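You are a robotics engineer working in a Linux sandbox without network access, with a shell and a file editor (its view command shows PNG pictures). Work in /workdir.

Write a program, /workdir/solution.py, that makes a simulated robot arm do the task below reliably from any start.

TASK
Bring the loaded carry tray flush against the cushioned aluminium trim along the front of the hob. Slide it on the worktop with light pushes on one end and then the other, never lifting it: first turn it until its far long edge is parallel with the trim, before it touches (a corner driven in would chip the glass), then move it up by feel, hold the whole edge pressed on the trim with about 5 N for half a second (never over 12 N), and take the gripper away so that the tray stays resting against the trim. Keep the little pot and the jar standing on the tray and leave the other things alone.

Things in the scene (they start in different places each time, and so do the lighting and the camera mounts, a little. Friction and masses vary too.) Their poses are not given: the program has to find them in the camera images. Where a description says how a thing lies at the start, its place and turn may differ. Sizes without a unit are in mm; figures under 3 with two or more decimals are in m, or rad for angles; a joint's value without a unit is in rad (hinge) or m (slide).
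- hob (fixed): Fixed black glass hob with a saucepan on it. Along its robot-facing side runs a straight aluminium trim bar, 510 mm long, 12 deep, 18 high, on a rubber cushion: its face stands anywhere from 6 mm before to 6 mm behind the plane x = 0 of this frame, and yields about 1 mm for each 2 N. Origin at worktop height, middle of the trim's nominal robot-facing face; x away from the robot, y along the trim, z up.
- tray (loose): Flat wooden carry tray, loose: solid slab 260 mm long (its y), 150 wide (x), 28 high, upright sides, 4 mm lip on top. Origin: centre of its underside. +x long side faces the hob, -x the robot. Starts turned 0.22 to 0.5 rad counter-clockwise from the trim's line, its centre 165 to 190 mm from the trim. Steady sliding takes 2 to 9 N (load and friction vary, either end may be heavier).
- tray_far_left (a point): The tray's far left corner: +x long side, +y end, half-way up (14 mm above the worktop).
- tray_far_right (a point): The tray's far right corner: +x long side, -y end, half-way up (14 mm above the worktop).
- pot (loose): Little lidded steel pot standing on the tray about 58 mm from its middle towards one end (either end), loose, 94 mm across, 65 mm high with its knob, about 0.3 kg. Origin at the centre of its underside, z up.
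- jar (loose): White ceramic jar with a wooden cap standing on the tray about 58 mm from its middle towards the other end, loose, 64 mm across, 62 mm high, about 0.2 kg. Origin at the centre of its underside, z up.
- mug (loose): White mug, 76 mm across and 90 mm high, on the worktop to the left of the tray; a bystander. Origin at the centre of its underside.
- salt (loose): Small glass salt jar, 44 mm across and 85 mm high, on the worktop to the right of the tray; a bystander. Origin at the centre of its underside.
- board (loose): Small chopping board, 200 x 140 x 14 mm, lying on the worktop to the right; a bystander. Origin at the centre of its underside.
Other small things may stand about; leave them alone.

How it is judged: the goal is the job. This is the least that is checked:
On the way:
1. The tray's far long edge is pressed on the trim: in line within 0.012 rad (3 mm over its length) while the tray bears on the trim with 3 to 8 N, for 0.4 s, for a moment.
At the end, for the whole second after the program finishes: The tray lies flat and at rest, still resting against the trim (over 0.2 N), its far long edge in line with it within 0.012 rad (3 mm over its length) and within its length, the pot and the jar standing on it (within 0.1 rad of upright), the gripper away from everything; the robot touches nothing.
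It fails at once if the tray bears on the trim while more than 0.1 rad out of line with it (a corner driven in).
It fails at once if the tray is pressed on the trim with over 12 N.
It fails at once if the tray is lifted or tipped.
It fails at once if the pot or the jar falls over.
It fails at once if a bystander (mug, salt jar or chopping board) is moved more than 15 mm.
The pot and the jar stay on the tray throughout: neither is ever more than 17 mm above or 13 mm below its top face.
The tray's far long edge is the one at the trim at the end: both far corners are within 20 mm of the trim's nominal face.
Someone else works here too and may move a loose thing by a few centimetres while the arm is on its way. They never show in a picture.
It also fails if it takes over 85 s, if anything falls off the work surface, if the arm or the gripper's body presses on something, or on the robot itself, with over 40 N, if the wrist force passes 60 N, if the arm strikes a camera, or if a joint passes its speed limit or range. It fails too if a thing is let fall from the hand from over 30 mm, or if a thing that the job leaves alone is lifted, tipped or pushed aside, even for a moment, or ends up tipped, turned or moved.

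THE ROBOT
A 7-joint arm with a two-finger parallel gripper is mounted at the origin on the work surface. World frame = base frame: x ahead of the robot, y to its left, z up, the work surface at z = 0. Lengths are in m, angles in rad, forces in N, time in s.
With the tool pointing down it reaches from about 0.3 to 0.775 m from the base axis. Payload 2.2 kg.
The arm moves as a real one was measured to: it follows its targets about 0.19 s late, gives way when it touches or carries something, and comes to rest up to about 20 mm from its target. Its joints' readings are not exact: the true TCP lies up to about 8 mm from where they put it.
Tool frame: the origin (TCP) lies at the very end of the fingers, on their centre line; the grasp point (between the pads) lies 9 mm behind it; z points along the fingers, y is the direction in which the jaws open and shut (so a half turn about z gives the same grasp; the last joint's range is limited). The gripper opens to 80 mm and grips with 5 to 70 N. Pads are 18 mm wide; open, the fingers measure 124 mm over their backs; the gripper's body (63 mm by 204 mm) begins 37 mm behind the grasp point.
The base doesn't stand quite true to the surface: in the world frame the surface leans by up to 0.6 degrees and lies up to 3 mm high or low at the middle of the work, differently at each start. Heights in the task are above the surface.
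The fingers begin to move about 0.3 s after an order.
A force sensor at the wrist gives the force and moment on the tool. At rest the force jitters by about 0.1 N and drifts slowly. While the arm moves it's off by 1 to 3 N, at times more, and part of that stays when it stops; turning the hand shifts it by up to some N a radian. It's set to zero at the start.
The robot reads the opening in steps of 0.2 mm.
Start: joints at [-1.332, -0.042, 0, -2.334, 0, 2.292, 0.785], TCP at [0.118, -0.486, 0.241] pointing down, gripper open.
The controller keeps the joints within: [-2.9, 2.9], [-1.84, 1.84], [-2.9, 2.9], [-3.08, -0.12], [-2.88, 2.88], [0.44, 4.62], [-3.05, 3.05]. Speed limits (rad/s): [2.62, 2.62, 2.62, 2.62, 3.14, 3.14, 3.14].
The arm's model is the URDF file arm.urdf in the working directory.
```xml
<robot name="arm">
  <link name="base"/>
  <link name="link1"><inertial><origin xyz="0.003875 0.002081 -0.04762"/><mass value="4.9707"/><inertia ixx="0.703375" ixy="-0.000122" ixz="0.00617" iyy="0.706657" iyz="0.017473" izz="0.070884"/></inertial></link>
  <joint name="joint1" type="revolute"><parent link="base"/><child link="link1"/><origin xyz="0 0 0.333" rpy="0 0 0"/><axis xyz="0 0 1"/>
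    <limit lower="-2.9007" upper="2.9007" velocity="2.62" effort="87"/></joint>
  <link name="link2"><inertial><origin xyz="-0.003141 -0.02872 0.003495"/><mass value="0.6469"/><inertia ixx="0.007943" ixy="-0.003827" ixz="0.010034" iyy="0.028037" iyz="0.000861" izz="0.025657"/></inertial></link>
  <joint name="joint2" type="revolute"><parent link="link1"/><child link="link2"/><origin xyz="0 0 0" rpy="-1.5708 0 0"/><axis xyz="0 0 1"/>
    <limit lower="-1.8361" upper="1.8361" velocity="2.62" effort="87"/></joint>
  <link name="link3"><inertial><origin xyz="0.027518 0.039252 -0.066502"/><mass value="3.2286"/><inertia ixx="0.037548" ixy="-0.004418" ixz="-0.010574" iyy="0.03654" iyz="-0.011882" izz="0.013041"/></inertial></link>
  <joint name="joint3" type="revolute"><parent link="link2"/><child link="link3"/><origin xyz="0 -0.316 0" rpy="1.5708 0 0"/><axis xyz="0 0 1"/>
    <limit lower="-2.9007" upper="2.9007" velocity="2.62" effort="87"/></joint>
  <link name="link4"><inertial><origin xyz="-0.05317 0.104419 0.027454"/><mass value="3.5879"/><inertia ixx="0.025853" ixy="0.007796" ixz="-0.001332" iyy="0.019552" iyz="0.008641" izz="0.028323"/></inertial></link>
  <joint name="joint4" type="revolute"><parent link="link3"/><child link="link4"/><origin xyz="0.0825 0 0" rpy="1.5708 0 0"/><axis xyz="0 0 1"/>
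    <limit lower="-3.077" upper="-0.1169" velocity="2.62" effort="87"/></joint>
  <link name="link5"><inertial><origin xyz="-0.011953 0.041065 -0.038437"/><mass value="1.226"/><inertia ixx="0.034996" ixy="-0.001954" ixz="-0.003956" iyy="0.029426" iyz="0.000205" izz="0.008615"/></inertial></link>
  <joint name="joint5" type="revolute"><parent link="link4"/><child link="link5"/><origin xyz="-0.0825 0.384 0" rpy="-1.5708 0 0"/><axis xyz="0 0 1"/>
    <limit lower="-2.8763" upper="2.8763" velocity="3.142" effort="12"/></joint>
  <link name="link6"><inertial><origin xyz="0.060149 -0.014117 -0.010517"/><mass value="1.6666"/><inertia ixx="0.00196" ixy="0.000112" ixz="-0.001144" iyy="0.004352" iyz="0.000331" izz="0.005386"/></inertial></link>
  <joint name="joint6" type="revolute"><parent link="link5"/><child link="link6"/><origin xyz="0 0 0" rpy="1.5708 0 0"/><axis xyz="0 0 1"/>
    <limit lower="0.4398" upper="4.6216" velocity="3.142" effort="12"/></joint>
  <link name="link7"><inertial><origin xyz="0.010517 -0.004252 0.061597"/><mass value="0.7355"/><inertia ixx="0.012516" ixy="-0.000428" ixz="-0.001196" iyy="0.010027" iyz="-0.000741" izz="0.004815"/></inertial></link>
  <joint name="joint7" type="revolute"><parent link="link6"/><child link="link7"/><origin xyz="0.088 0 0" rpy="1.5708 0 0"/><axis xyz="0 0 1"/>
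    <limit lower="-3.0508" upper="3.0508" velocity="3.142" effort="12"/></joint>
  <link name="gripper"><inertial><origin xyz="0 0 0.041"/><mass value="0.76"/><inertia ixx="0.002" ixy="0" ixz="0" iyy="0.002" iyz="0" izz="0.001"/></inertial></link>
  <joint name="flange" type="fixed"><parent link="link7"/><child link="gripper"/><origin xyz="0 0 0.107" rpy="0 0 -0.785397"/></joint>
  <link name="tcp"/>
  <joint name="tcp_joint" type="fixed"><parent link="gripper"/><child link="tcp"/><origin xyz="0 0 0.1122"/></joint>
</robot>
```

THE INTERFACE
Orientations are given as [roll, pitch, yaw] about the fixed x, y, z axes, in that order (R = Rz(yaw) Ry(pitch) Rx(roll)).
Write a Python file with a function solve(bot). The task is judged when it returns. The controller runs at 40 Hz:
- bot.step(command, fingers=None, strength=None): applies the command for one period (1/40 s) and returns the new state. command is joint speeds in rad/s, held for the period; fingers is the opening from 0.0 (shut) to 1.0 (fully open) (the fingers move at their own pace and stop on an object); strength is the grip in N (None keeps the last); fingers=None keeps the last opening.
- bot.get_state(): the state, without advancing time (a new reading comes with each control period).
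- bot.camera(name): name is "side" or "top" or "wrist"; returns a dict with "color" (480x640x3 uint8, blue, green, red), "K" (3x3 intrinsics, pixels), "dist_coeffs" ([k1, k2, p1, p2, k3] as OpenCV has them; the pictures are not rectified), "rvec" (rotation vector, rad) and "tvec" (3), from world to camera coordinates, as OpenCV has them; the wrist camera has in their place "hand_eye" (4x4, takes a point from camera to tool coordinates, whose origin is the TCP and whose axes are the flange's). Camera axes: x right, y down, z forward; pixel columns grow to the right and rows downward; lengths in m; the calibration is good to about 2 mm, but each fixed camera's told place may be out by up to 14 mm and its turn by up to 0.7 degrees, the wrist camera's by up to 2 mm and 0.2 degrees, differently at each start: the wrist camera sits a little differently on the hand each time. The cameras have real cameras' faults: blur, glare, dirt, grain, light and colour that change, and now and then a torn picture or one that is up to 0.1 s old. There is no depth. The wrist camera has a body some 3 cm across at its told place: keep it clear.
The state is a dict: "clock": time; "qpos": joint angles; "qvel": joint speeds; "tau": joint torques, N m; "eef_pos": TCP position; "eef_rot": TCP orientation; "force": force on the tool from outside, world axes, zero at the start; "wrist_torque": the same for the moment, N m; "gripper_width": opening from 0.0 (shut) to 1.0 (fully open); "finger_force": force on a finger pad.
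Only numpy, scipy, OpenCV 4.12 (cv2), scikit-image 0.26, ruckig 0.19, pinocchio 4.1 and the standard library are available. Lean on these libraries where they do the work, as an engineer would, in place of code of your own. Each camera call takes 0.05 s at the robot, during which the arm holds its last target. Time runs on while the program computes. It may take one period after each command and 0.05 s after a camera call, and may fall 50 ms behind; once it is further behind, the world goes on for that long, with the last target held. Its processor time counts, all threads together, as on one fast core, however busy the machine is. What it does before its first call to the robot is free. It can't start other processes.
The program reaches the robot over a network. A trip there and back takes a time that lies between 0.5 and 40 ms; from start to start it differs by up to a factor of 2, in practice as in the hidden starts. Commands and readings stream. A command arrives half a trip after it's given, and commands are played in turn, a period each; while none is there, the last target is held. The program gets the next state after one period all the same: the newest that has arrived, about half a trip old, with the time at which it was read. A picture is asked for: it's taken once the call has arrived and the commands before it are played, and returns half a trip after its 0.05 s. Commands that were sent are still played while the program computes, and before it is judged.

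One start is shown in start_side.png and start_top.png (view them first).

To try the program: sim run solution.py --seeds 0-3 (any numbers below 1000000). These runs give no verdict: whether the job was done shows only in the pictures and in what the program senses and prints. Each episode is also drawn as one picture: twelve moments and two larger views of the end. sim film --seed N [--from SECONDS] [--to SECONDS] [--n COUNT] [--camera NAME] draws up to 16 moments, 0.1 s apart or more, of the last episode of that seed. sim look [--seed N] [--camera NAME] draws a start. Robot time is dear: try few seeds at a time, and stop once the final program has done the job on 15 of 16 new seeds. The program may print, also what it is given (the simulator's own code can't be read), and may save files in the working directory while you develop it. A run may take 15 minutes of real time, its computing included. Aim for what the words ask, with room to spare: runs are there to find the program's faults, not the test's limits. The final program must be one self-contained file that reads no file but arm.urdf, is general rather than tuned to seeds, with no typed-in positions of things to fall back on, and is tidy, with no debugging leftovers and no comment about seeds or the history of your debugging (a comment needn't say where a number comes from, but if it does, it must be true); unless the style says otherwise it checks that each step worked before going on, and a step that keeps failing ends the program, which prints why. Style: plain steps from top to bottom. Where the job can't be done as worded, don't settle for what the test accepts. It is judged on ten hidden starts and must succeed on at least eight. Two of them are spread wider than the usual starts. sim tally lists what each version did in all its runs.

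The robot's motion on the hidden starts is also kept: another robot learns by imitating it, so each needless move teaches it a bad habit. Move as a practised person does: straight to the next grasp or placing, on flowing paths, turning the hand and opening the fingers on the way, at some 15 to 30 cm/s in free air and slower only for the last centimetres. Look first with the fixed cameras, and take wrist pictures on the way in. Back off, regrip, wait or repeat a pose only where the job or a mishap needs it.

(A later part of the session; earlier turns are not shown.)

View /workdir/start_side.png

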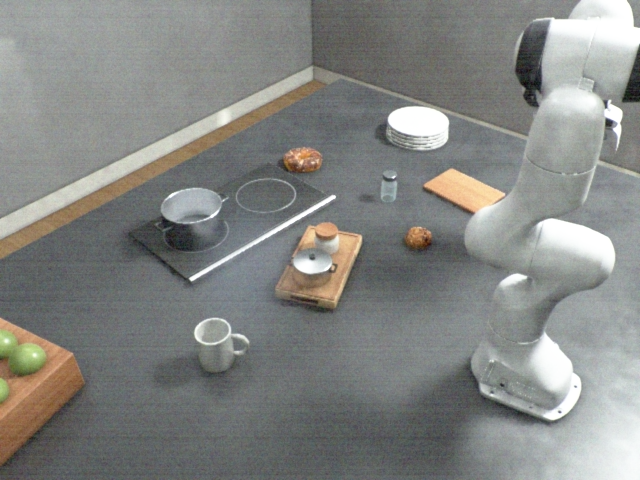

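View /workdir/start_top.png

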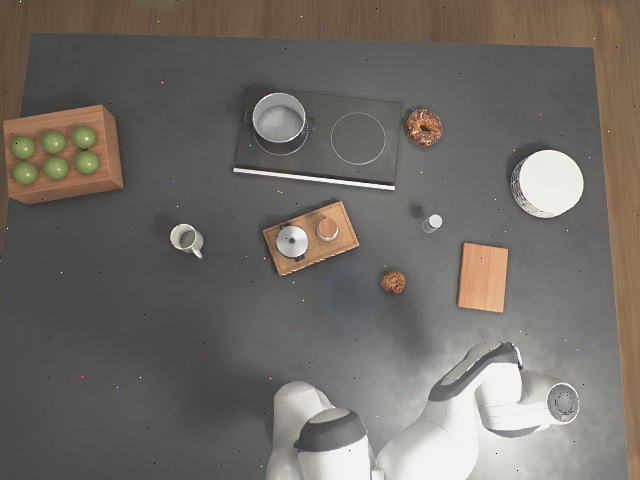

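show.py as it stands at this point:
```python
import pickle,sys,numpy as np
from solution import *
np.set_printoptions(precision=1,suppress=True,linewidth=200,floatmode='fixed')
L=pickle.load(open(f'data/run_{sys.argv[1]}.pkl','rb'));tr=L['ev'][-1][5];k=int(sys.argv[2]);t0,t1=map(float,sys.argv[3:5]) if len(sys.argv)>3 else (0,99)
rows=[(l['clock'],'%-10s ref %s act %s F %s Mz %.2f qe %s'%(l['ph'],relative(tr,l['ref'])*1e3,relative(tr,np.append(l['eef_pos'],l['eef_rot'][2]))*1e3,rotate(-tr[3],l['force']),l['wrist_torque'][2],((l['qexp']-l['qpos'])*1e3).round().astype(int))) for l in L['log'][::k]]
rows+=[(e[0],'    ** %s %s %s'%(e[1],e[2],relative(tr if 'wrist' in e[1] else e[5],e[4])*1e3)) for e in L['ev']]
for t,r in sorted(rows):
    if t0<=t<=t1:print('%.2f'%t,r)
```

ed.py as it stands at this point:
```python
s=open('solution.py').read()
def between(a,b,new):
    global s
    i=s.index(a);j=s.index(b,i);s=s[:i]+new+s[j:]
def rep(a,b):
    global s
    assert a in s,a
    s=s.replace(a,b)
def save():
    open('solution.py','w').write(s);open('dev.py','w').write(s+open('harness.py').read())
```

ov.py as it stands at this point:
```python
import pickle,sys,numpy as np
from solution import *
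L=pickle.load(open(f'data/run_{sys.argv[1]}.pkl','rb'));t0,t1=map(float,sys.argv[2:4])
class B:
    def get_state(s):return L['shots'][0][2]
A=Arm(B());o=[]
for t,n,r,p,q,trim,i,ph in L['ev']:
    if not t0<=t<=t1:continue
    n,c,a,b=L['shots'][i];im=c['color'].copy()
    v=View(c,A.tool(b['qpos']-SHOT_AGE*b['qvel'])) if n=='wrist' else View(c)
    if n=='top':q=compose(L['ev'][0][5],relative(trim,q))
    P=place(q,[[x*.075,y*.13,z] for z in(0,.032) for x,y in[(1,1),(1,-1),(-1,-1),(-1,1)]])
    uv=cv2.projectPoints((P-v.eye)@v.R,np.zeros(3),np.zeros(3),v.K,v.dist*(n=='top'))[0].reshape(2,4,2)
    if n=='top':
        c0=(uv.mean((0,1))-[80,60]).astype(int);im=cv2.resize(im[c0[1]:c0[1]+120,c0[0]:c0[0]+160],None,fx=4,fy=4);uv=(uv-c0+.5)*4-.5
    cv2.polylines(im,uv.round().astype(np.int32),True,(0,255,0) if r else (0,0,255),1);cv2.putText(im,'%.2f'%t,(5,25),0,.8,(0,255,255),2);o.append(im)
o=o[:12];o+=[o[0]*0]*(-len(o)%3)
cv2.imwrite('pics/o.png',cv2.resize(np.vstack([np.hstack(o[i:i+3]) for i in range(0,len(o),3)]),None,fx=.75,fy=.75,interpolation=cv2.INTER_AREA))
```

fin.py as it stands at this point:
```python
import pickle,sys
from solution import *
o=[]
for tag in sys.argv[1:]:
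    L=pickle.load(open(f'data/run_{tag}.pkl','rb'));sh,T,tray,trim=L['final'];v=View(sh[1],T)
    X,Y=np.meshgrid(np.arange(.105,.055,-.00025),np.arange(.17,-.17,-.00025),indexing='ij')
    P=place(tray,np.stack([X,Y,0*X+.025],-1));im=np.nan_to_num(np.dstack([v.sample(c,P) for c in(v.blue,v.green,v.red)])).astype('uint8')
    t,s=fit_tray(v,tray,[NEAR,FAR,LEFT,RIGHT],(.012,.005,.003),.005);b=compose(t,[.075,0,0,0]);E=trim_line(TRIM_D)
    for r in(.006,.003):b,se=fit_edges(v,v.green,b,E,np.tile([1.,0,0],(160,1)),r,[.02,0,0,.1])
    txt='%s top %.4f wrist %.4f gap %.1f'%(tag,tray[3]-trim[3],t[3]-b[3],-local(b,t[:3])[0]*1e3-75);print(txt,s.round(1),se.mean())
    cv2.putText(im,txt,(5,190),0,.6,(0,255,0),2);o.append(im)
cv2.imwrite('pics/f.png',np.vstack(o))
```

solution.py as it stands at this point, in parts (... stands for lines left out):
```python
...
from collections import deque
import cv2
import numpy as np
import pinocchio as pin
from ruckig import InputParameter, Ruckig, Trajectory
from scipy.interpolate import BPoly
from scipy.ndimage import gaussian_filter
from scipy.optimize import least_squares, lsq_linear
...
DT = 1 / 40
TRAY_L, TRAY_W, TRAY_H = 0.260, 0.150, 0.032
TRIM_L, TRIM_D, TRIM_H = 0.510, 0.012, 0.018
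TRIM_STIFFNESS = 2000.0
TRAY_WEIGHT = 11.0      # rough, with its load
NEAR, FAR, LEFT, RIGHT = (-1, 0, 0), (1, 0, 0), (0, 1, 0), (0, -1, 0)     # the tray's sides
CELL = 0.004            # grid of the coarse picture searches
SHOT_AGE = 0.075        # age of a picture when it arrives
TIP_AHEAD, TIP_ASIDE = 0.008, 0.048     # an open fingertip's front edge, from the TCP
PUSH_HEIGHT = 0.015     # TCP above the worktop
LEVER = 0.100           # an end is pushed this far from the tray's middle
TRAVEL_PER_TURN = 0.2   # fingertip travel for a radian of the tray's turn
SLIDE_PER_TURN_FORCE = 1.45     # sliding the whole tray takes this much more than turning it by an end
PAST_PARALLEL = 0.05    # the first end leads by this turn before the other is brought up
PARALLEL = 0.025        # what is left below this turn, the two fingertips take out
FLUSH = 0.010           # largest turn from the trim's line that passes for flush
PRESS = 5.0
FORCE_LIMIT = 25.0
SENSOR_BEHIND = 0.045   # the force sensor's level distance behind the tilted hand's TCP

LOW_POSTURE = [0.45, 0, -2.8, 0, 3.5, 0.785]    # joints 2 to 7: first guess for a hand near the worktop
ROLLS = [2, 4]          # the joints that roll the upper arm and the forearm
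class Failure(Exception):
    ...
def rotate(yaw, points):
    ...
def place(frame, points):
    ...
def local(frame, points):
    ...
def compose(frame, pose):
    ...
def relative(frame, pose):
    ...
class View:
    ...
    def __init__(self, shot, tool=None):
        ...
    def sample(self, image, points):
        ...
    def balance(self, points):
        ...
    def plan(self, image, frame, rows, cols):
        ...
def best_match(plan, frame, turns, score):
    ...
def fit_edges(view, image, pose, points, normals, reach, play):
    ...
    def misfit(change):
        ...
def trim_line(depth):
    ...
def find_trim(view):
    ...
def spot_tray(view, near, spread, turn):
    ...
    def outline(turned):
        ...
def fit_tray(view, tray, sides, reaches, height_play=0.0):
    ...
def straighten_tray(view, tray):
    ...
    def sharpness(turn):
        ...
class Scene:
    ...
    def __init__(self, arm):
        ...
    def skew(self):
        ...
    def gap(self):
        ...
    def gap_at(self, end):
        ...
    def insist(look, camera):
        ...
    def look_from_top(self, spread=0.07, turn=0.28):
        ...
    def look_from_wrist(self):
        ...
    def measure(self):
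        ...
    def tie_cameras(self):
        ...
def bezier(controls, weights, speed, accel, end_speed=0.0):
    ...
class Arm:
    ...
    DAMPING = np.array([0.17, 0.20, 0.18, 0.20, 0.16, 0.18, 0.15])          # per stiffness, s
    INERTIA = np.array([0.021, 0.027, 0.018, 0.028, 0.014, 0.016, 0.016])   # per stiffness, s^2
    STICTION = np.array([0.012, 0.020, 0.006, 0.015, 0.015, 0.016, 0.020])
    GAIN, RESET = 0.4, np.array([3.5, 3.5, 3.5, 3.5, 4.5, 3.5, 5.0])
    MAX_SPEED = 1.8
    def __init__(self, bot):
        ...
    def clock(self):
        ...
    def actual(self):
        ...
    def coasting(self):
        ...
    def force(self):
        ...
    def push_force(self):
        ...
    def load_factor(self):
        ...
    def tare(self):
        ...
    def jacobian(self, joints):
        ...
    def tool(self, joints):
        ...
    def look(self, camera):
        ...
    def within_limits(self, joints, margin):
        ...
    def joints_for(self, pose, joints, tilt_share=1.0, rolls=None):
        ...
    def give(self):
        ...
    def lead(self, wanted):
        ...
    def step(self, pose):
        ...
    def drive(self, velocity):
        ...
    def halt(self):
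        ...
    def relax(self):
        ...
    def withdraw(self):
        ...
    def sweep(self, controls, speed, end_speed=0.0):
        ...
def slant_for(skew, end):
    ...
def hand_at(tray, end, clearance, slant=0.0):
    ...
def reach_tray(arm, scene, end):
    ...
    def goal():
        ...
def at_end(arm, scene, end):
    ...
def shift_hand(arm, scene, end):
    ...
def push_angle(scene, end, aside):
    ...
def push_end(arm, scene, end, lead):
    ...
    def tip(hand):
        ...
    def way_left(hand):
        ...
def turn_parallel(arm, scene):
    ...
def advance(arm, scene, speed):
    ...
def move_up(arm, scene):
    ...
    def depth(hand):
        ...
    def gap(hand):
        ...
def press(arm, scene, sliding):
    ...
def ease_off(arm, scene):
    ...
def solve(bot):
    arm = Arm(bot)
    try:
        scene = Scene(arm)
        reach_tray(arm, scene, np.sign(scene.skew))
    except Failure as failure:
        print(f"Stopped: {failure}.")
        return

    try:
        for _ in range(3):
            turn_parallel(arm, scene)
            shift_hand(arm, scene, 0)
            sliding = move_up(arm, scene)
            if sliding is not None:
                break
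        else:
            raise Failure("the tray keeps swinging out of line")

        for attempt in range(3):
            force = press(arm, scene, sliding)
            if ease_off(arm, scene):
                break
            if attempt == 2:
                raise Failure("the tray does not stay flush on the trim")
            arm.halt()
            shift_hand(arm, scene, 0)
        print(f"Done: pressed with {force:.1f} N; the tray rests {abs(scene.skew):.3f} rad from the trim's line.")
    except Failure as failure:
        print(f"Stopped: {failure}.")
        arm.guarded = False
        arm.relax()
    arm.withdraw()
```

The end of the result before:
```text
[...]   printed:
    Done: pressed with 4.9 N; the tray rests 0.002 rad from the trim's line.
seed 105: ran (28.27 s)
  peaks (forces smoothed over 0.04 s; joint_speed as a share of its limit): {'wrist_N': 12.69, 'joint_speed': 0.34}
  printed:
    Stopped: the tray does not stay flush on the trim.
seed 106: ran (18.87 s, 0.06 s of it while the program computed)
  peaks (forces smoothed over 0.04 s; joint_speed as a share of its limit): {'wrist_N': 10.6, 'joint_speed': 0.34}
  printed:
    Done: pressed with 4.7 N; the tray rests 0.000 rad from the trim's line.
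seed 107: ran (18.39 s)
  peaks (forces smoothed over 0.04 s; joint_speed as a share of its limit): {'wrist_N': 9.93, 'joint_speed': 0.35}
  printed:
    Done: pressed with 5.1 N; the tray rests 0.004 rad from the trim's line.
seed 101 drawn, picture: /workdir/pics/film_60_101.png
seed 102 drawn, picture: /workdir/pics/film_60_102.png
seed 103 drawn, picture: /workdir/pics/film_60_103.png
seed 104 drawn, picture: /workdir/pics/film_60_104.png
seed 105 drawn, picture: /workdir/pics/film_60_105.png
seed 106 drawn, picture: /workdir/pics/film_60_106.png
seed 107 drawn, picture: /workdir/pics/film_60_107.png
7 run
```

```bash
cd /workdir; sed -i 's/CHECK=False/CHECK=True/' harness.py; cat solution.py harness.py > dev.py; sim run dev.py --seeds 101,105 | tee o.txt | grep -v drawn; T=$(grep -o 'tag [0-9]*' o.txt | cut -c5-); python3 fin.py $T; for t in $T; do python3 show.py $t 1000 11 17 | grep '\*\*'; python3 ov.py $t 12.5 15; cp pics/o.png pics/o_$t.png; done; python3 -c "
import cv2,sys,numpy as np
cv2.imwrite('pics/o.png',np.vstack([cv2.imread(f'pics/o_{t}.png') for t in sys.argv[1:]]+[cv2.resize(cv2.imread('pics/f.png'),(1440,420))]))" $T
```

View /workdir/pics/o.png

```text
seed 101: ran (31.02 s, 0.15 s of it while the program computed)
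  peaks (forces smoothed over 0.04 s; joint_speed as a share of its limit): {'wrist_N': 13.52, 'joint_speed': 0.33}
  printed:
     4.49 reach_tray [1.] skew 0.4884 gap 99.3  [ 0.1 -0.6] [0.0064 0.0099 0.     0.0261] [ 0.577  0.016 -0.     0.54 ]
     7.75 push_end   [1.   0.05] skew -0.0398 gap 49.4 
     9.12 shift_hand [-1.] skew -0.0466 gap 46.9 
    10.12 push_end   [-1.  0.] skew -0.0129 gap 43.4 
    11.22 shift_hand [0] skew -0.0052 gap 43.0 
    13.45 move_up    [] skew 0.0117 gap 15.9 6.14
    15.38 press      [6.14] skew -0.0111 gap -1.0 5.13
    16.73 ease_off   [] skew -0.0110 gap -1.0 0.0
    17.52 shift_hand [0] skew -0.0107 gap -1.0 
    19.87 press      [6.14] skew -0.0108 gap -1.0 5.33
    21.12 ease_off   [] skew -0.0109 gap -1.0 0.0
    21.91 shift_hand [0] skew -0.0108 gap -1.0 
    24.41 press      [6.14] skew -0.0109 gap -1.0 5.24
    25.56 ease_off   [] skew -0.0108 gap -1.0 0.0
    Stopped: the tray does not stay flush on the trim.
    tag 097723 start [-0.166  0.033  0.     0.489]
    Fz -2.4 (shift_hand) .. 5.4  z min 4.1, max in contact 17.2
    moved [ 0.  0. -0. -1.]
    F at mm 16:2.8/-0.1 12:5.3/0.9 9:4.7/0.9 7:4.7/1.1 5:5.0/1.1 4:5.1/1.1 3:6.2/1.4 2:4.1/0.7 1:5.6/1.2 end 12.8/2.3
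    withdraw: maxF [0.3 1.4] zmin 4.1 xmax -4.6
seed 105: ran (30.99 s, 0.24 s of it while the program computed)
  peaks (forces smoothed over 0.04 s; joint_speed as a share of its limit): {'wrist_N': 12.69, 'joint_speed': 0.6}
  printed:
     4.53 reach_tray [1.] skew 0.3953 gap 116.1  [2.4 2.8 4.8] [-0.0084 -0.0088  0.      0.039 ] [0.49  0.048 0.003 0.423]
     7.54 push_end   [1.   0.05] skew -0.0444 gap 66.9 
     8.90 shift_hand [-1.] skew -0.0537 gap 66.0 
     9.80 push_end   [-1.  0.] skew -0.0069 gap 61.8 
    10.88 shift_hand [0] skew -0.0048 gap 61.5 
    13.50 move_up    [] skew 0.0015 gap 16.4 5.32
    15.28 press      [5.32] skew 0.0104 gap 1.8 5.1
    16.55 ease_off   [] skew 0.0107 gap 1.8 0.0
    17.33 shift_hand [0] skew 0.0106 gap 1.8 
    19.84 press      [5.32] skew 0.0106 gap 1.8 5.2
    21.09 ease_off   [] skew 0.0107 gap 1.7 0.0
    21.88 shift_hand [0] skew 0.0105 gap 1.8 
    24.33 press      [5.32] skew 0.0103 gap 1.8 5.34
    25.48 ease_off   [] skew 0.0106 gap 1.8 0.0
    Stopped: the tray does not stay flush on the trim.
    tag 885076 start [-0.185  0.034  0.     0.395]
    Fz -3.3 (move_up) .. 5.1  z min 11.1, max in contact 20.0
    moved [-1. -0.  3.  0.]
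    F at mm 16:2.0/-0.9 12:3.2/0.0 9:3.7/0.0 7:3.5/-0.5 5:3.4/-0.0 4:3.4/-0.2 3:4.4/0.0 2:3.9/0.2 1:5.4/0.9 end 11.4/1.9
    withdraw: maxF [0.9 1.4] zmin 11.9 xmax -6.2
2 run
097723 top -0.0108 wrist -0.0016 gap 0.1 [0.  0.8 0.5 0.6] 0.7875
885076 top 0.0106 wrist 0.0005 gap -0.3 [0.  0.8 0.  0.1] 0.7625
11.22     ** look_from_top True [-118.0   45.2   -0.3   -5.2]
11.57     ** look_from_top True [-117.9   45.2   -0.3   -4.9]
11.94     ** look_from_top True [-118.0   45.2   -0.3   -5.3]
12.33     ** look_from_top True [-107.4   43.3   -0.3   -3.8]
12.70     ** look_from_top True [-90.9  41.3  -0.3  11.7]
14.29     ** look_from_top True [-75.2  43.3  -0.3  -1.8]
14.73     ** look_from_top True [-74.3  43.4  -0.3  -6.9]
15.18     ** look_from_top True [-74.0  43.4  -0.3 -10.7]
15.38     ** look_from_top True [-74.0  43.5  -0.3 -11.1]
16.68     ** look_from_top True [-74.0  43.4  -0.3 -10.9]
16.73     ** look_from_top True [-74.0  43.4  -0.3 -11.0]
11.27     ** look_from_top True [-136.4   36.1    2.8   -4.7]
11.62     ** look_from_top True [-135.3   36.0    2.8    2.3]
11.98     ** look_from_top True [-121.1   37.2    2.8   -5.2]
12.34     ** look_from_top True [-103.2   36.0    2.8    1.4]
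12.70     ** look_from_top True [-91.4  37.0   2.8   1.5]
14.13     ** look_from_top True [-79.3  38.8   2.8  14.2]
14.57     ** look_from_top True [-78.5  38.7   2.8   8.9]
15.00     ** look_from_top True [-77.6  38.6   2.8   5.9]
15.28     ** look_from_top True [-76.8  38.7   2.8  10.4]
16.49     ** look_from_top True [-76.8  38.7   2.8  10.8]
16.55     ** look_from_top True [-76.8  38.7   2.8  10.7]
```

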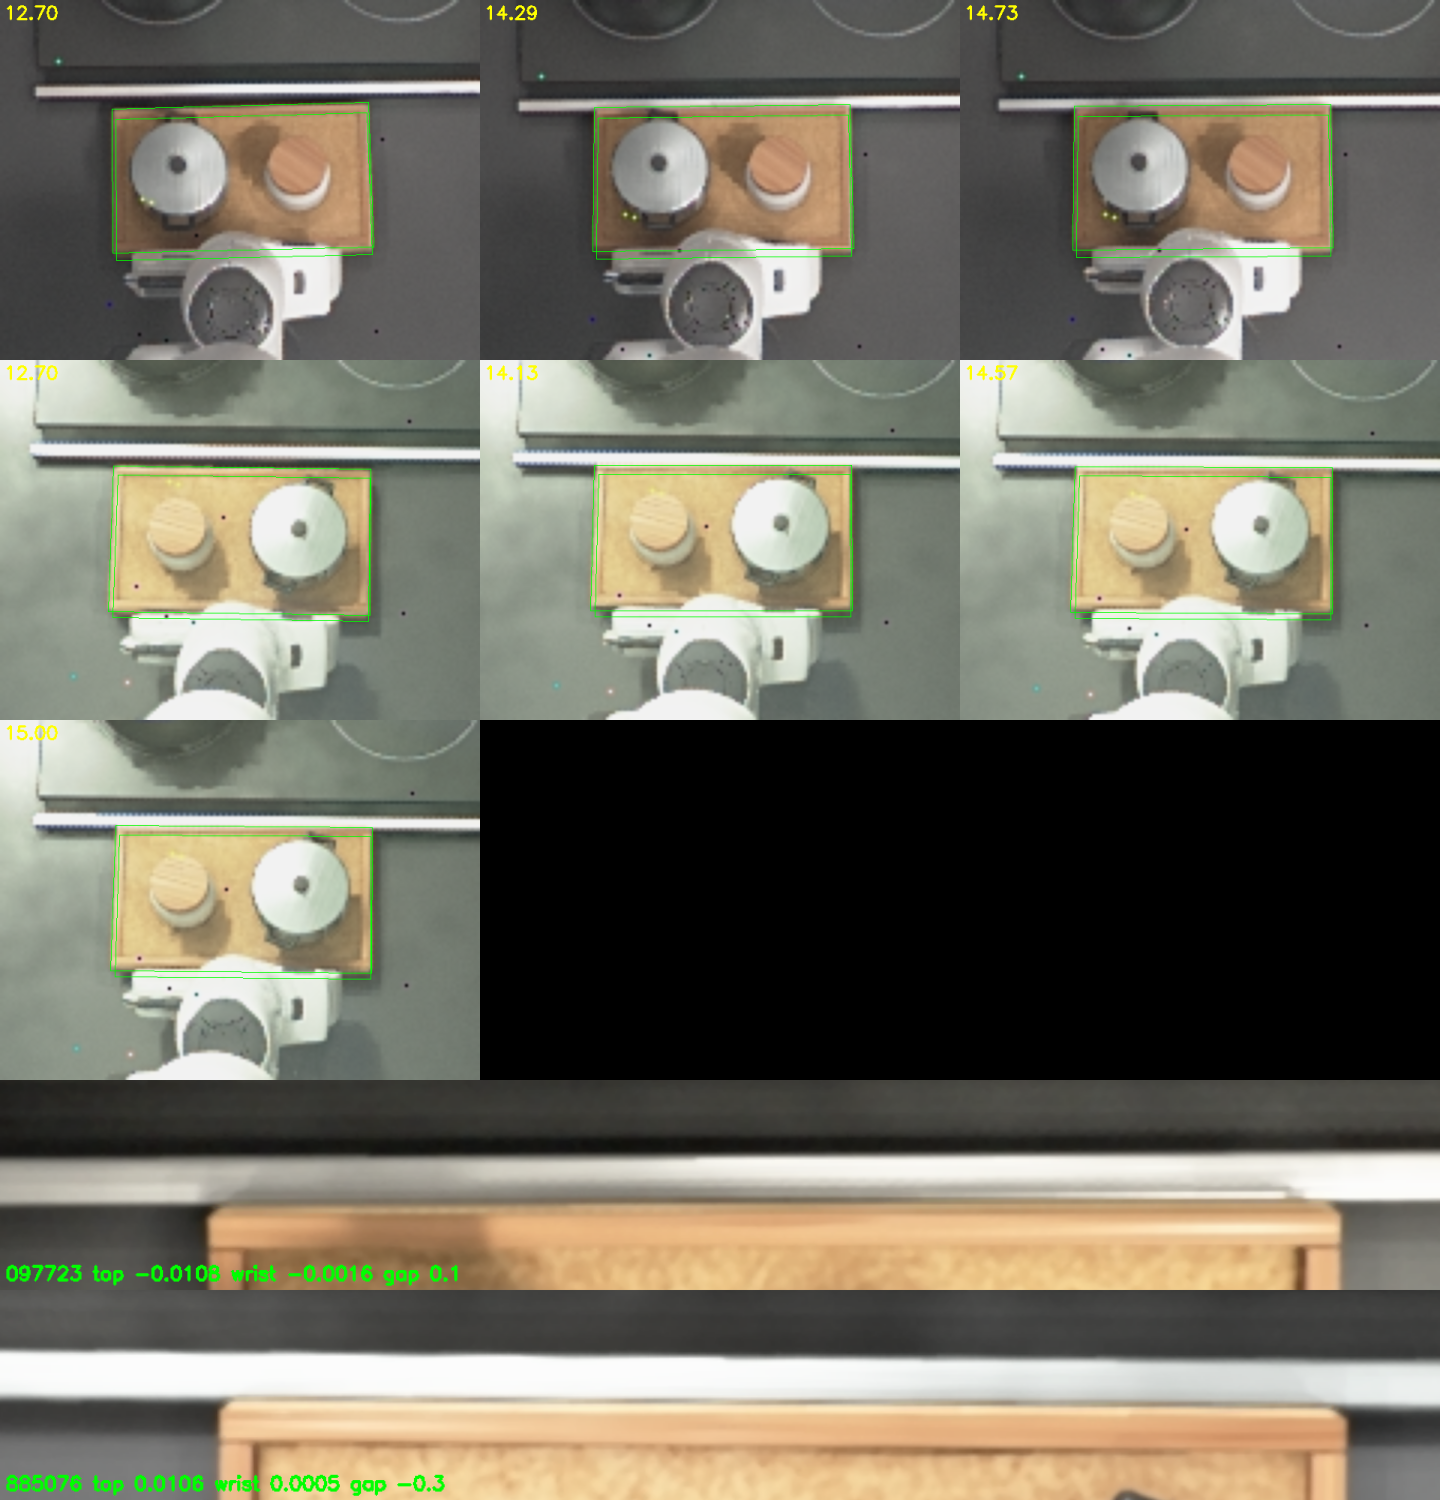

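```bash
cd /workdir; python3 - <<'E'
from ed import *
rep("FLUSH = 0.010           # largest turn from the trim's line that passes for flush","FLUSH = 0.015           # finest turn the top camera can vouch for: a good pixel over the tray's length")
rep("        arm.guarded = False\n        arm.relax()\n","        arm.guarded = False\n        if arm.push_force > 1.5:\n            arm.relax()\n")
rep("the tray rests {abs(scene.skew):.3f} rad from the trim's line.","the top camera puts the tray {abs(scene.skew):.3f} rad off the trim.")
save()
E
sim run solution.py --seeds 200-215 | grep -v printed; sim tally | tail -3
```

```text
seed 200: ran (19.49 s)
  peaks (forces smoothed over 0.04 s; joint_speed as a share of its limit): {'wrist_N': 13.07, 'joint_speed': 0.38}
    Done: pressed with 4.9 N; the top camera puts the tray 0.001 rad off the trim.
seed 201: ran (19.3 s)
  peaks (forces smoothed over 0.04 s; joint_speed as a share of its limit): {'wrist_N': 11.68, 'joint_speed': 0.34}
    Done: pressed with 5.2 N; the top camera puts the tray 0.001 rad off the trim.
seed 202: ran (19.09 s)
  peaks (forces smoothed over 0.04 s; joint_speed as a share of its limit): {'wrist_N': 11.86, 'joint_speed': 0.43}
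    Done: pressed with 5.1 N; the top camera puts the tray 0.001 rad off the trim.
seed 203: ran (18.73 s)
  peaks (forces smoothed over 0.04 s; joint_speed as a share of its limit): {'wrist_N': 13.54, 'joint_speed': 0.34}
    Done: pressed with 5.1 N; the top camera puts the tray 0.005 rad off the trim.
seed 204: ran (19.55 s)
  peaks (forces smoothed over 0.04 s; joint_speed as a share of its limit): {'wrist_N': 11.31, 'joint_speed': 0.34}
    Done: pressed with 4.8 N; the top camera puts the tray 0.003 rad off the trim.
seed 205: ran (18.91 s)
  peaks (forces smoothed over 0.04 s; joint_speed as a share of its limit): {'wrist_N': 11.99, 'joint_speed': 0.37}
    Done: pressed with 4.9 N; the top camera puts the tray 0.002 rad off the trim.
seed 206: ran (19.26 s)
  peaks (forces smoothed over 0.04 s; joint_speed as a share of its limit): {'wrist_N': 11.94, 'joint_speed': 0.36}
    Done: pressed with 5.1 N; the top camera puts the tray 0.001 rad off the trim.
seed 207: ran (19.25 s)
  peaks (forces smoothed over 0.04 s; joint_speed as a share of its limit): {'wrist_N': 12.74, 'joint_speed': 0.35}
    Done: pressed with 5.1 N; the top camera puts the tray 0.007 rad off the trim.
seed 208: ran (16.83 s)
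  peaks (forces smoothed over 0.04 s; joint_speed as a share of its limit): {'wrist_N': 15.23, 'joint_speed': 0.32}
    Done: pressed with 4.8 N; the top camera puts the tray 0.003 rad off the trim.
seed 209: ran (19.43 s)
  peaks (forces smoothed over 0.04 s; joint_speed as a share of its limit): {'wrist_N': 13.3, 'joint_speed': 0.39}
    Done: pressed with 5.1 N; the top camera puts the tray 0.005 rad off the trim.
seed 210: ran (19.28 s)
  peaks (forces smoothed over 0.04 s; joint_speed as a share of its limit): {'wrist_N': 10.38, 'joint_speed': 0.36}
    Done: pressed with 4.8 N; the top camera puts the tray 0.004 rad off the trim.
seed 211: ran (18.82 s)
  peaks (forces smoothed over 0.04 s; joint_speed as a share of its limit): {'wrist_N': 15.17, 'joint_speed': 0.32}
    Done: pressed with 5.2 N; the top camera puts the tray 0.006 rad off the trim.
seed 212: ran (18.9 s)
  peaks (forces smoothed over 0.04 s; joint_speed as a share of its limit): {'wrist_N': 12.39, 'joint_speed': 0.32}
    Done: pressed with 5.2 N; the top camera puts the tray 0.001 rad off the trim.
seed 213: ran (18.92 s)
  peaks (forces smoothed over 0.04 s; joint_speed as a share of its limit): {'wrist_N': 13.53, 'joint_speed': 0.32}
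    Done: pressed with 5.3 N; the top camera puts the tray 0.001 rad off the trim.
seed 214: ran (18.47 s)
  peaks (forces smoothed over 0.04 s; joint_speed as a share of its limit): {'wrist_N': 12.53, 'joint_speed': 0.32}
    Done: pressed with 5.0 N; the top camera puts the tray 0.002 rad off the trim.
seed 215: ran (19.47 s)
  peaks (forces smoothed over 0.04 s; joint_speed as a share of its limit): {'wrist_N': 11.46, 'joint_speed': 0.33}
    Done: pressed with 4.9 N; the top camera puts the tray 0.010 rad off the trim.
seed 200 drawn, picture: /workdir/pics/film_78_200.png
seed 201 drawn, picture: /workdir/pics/film_78_201.png
seed 202 drawn, picture: /workdir/pics/film_78_202.png
seed 203 drawn, picture: /workdir/pics/film_78_203.png
seed 204 drawn, picture: /workdir/pics/film_78_204.png
seed 205 drawn, picture: /workdir/pics/film_78_205.png
seed 206 drawn, picture: /workdir/pics/film_78_206.png
seed 207 drawn, picture: /workdir/pics/film_78_207.png
seed 208 drawn, picture: /workdir/pics/film_78_208.png
seed 209 drawn, picture: /workdir/pics/film_78_209.png
seed 210 drawn, picture: /workdir/pics/film_78_210.png
seed 211 drawn, picture: /workdir/pics/film_78_211.png
seed 212 drawn, picture: /workdir/pics/film_78_212.png
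seed 213 drawn, picture: /workdir/pics/film_78_213.png
seed 214 drawn, picture: /workdir/pics/film_78_214.png
seed 215 drawn, picture: /workdir/pics/film_78_215.png
16 run
version 16, solution.py: 8 runs, on seeds 100-107; peak wrist force 14 N, highest fall 0 mm, largest shift of a thing to be left alone 0 mm
version 17, dev.py: 2 runs, on seeds 101,105; peak wrist force 14 N, highest fall 0 mm, largest shift of a thing to be left alone 0 mm
version 18, solution.py as it stands: 16 runs, on seeds 200-215; peak wrist force 15 N, highest fall 0 mm, largest shift of a thing to be left alone 0 mm
```

```bash
cd /workdir; python3 - <<'E'
import cv2,numpy as np
o=[]
for s in range(200,216):
    f=cv2.imread(f'pics/film_78_{s}.png');im=cv2.resize(f[765:1005,750:1070],(480,360),interpolation=cv2.INTER_CUBIC);cv2.putText(im,str(s),(5,25),0,.8,(0,255,255),2);o.append(im)
cv2.imwrite('pics/ends.png',np.vstack([np.hstack(o[i:i+4]) for i in range(0,16,4)]))
E
sim tally | cut -c1-170; grep -niE "seed|debug|pickle|open\(" solution.py; wc -l solution.py
```

View /workdir/pics/ends.png

View /workdir/pics/film_78_208.png

```text
versions 1-6: 18 runs
version 7, dev.py: 3 runs, on seeds 4,6,9; peak wrist force 15 N, highest fall 0 mm, largest shift of a thing to be left alone 0 mm
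version 8, dev.py: 2 runs, on seeds 6,9; peak wrist force 16 N, highest fall 0 mm, largest shift of a thing to be left alone 0 mm
version 9, dev.py: 6 runs, on seeds 0,2-3,5,9-10; peak wrist force 0 N, highest fall 0 mm, largest shift of a thing to be left alone 0 mm
version 10, dev.py: 6 runs, on seeds 0,2-3,5,9-10; peak wrist force 13 N, highest fall 0 mm, largest shift of a thing to be left alone 0 mm
version 11, dev.py: 6 runs, on seeds 0,2-3,12-14; peak wrist force 17 N, highest fall 0 mm, largest shift of a thing to be left alone 0 mm
version 12, dev.py: 1 runs, on seeds 14; peak wrist force 16 N, highest fall 0 mm, largest shift of a thing to be left alone 0 mm
version 13, dev.py: 6 runs, on seeds 3,15-19; peak wrist force 13 N, highest fall 0 mm, largest shift of a thing to be left alone 0 mm
version 14, dev2.py: 2 runs, on seeds 9,18; peak wrist force 14 N, highest fall 0 mm, largest shift of a thing to be left alone 0 mm
version 15, dev2.py: 2 runs, on seeds 9,17; peak wrist force 14 N, highest fall 0 mm, largest shift of a thing to be left alone 0 mm
version 16, solution.py: 8 runs, on seeds 100-107; peak wrist force 14 N, highest fall 0 mm, largest shift of a thing to be left alone 0 mm
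version 17, dev.py: 2 runs, on seeds 101,105; peak wrist force 14 N, highest fall 0 mm, largest shift of a thing to be left alone 0 mm
version 18, solution.py as it stands: 16 runs, on seeds 200-215; peak wrist force 15 N, highest fall 0 mm, largest shift of a thing to be left alone 0 mm
734 solution.py
```

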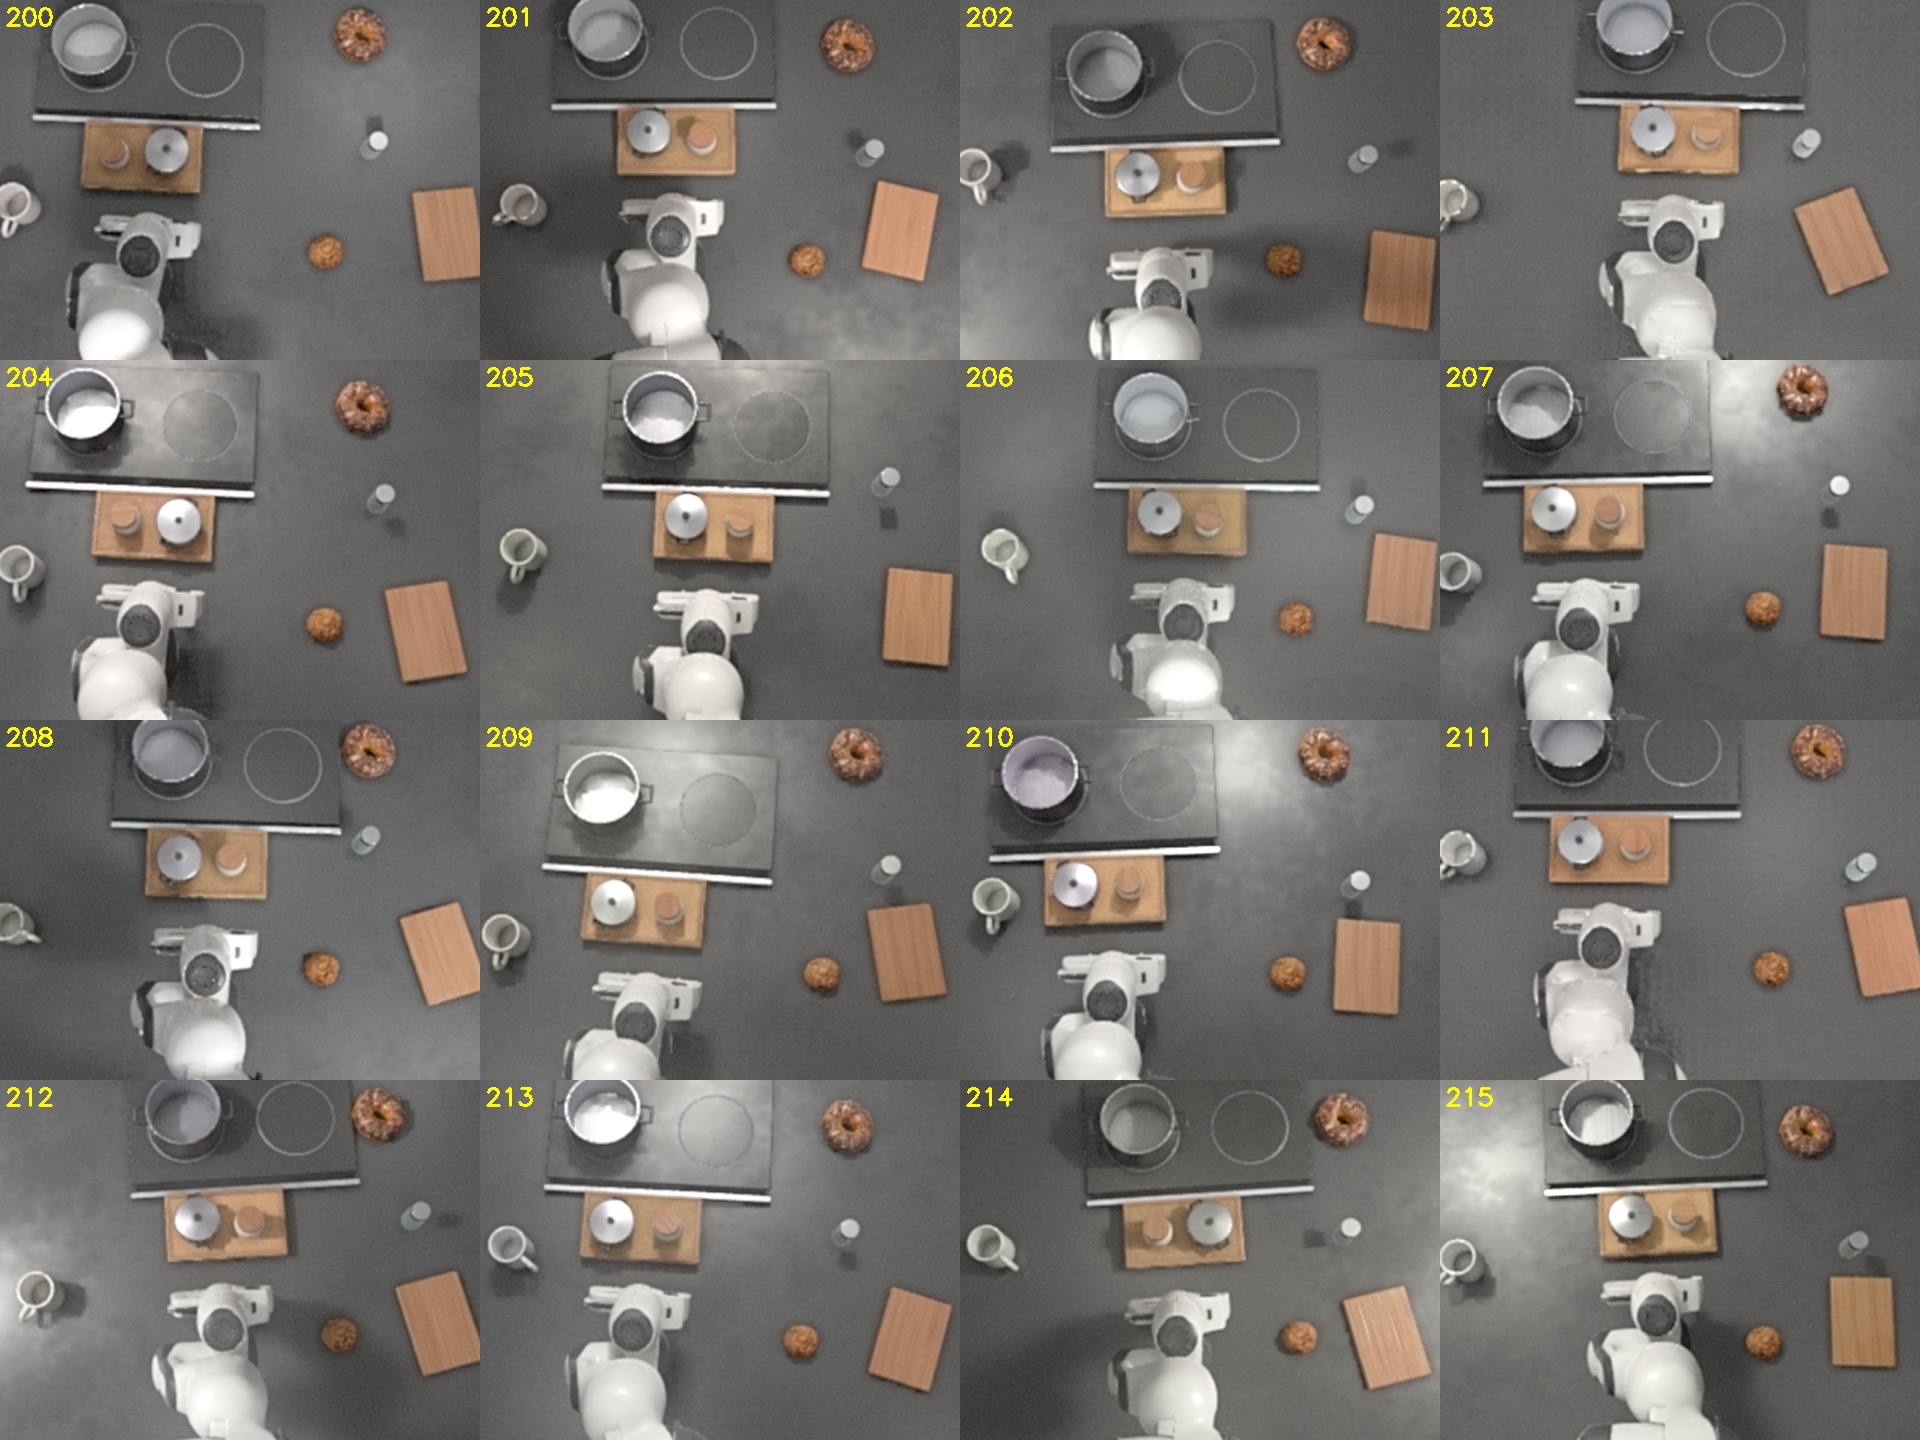

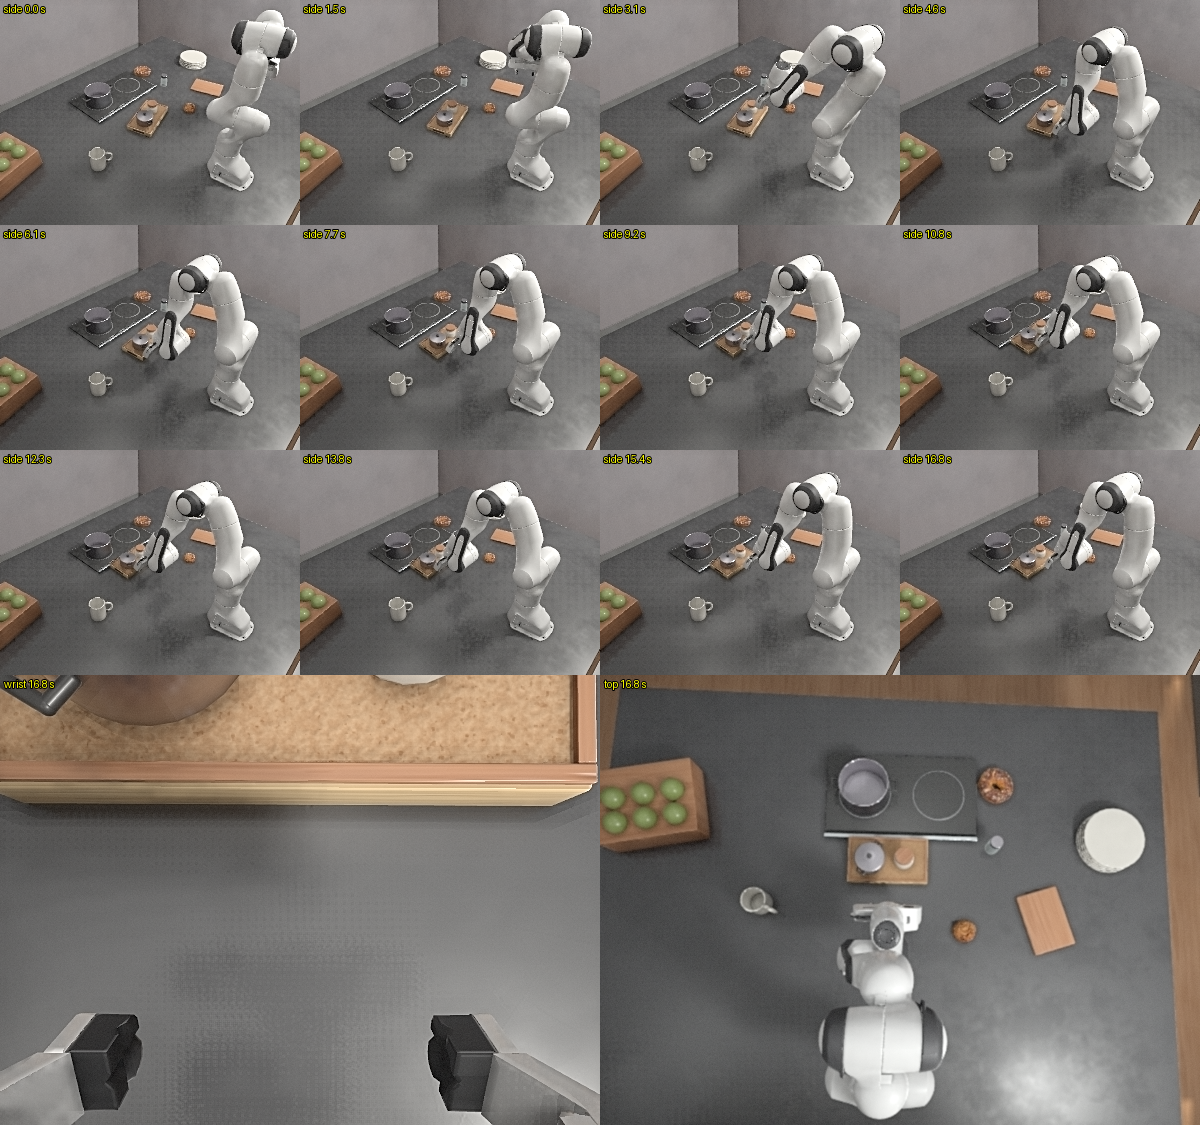

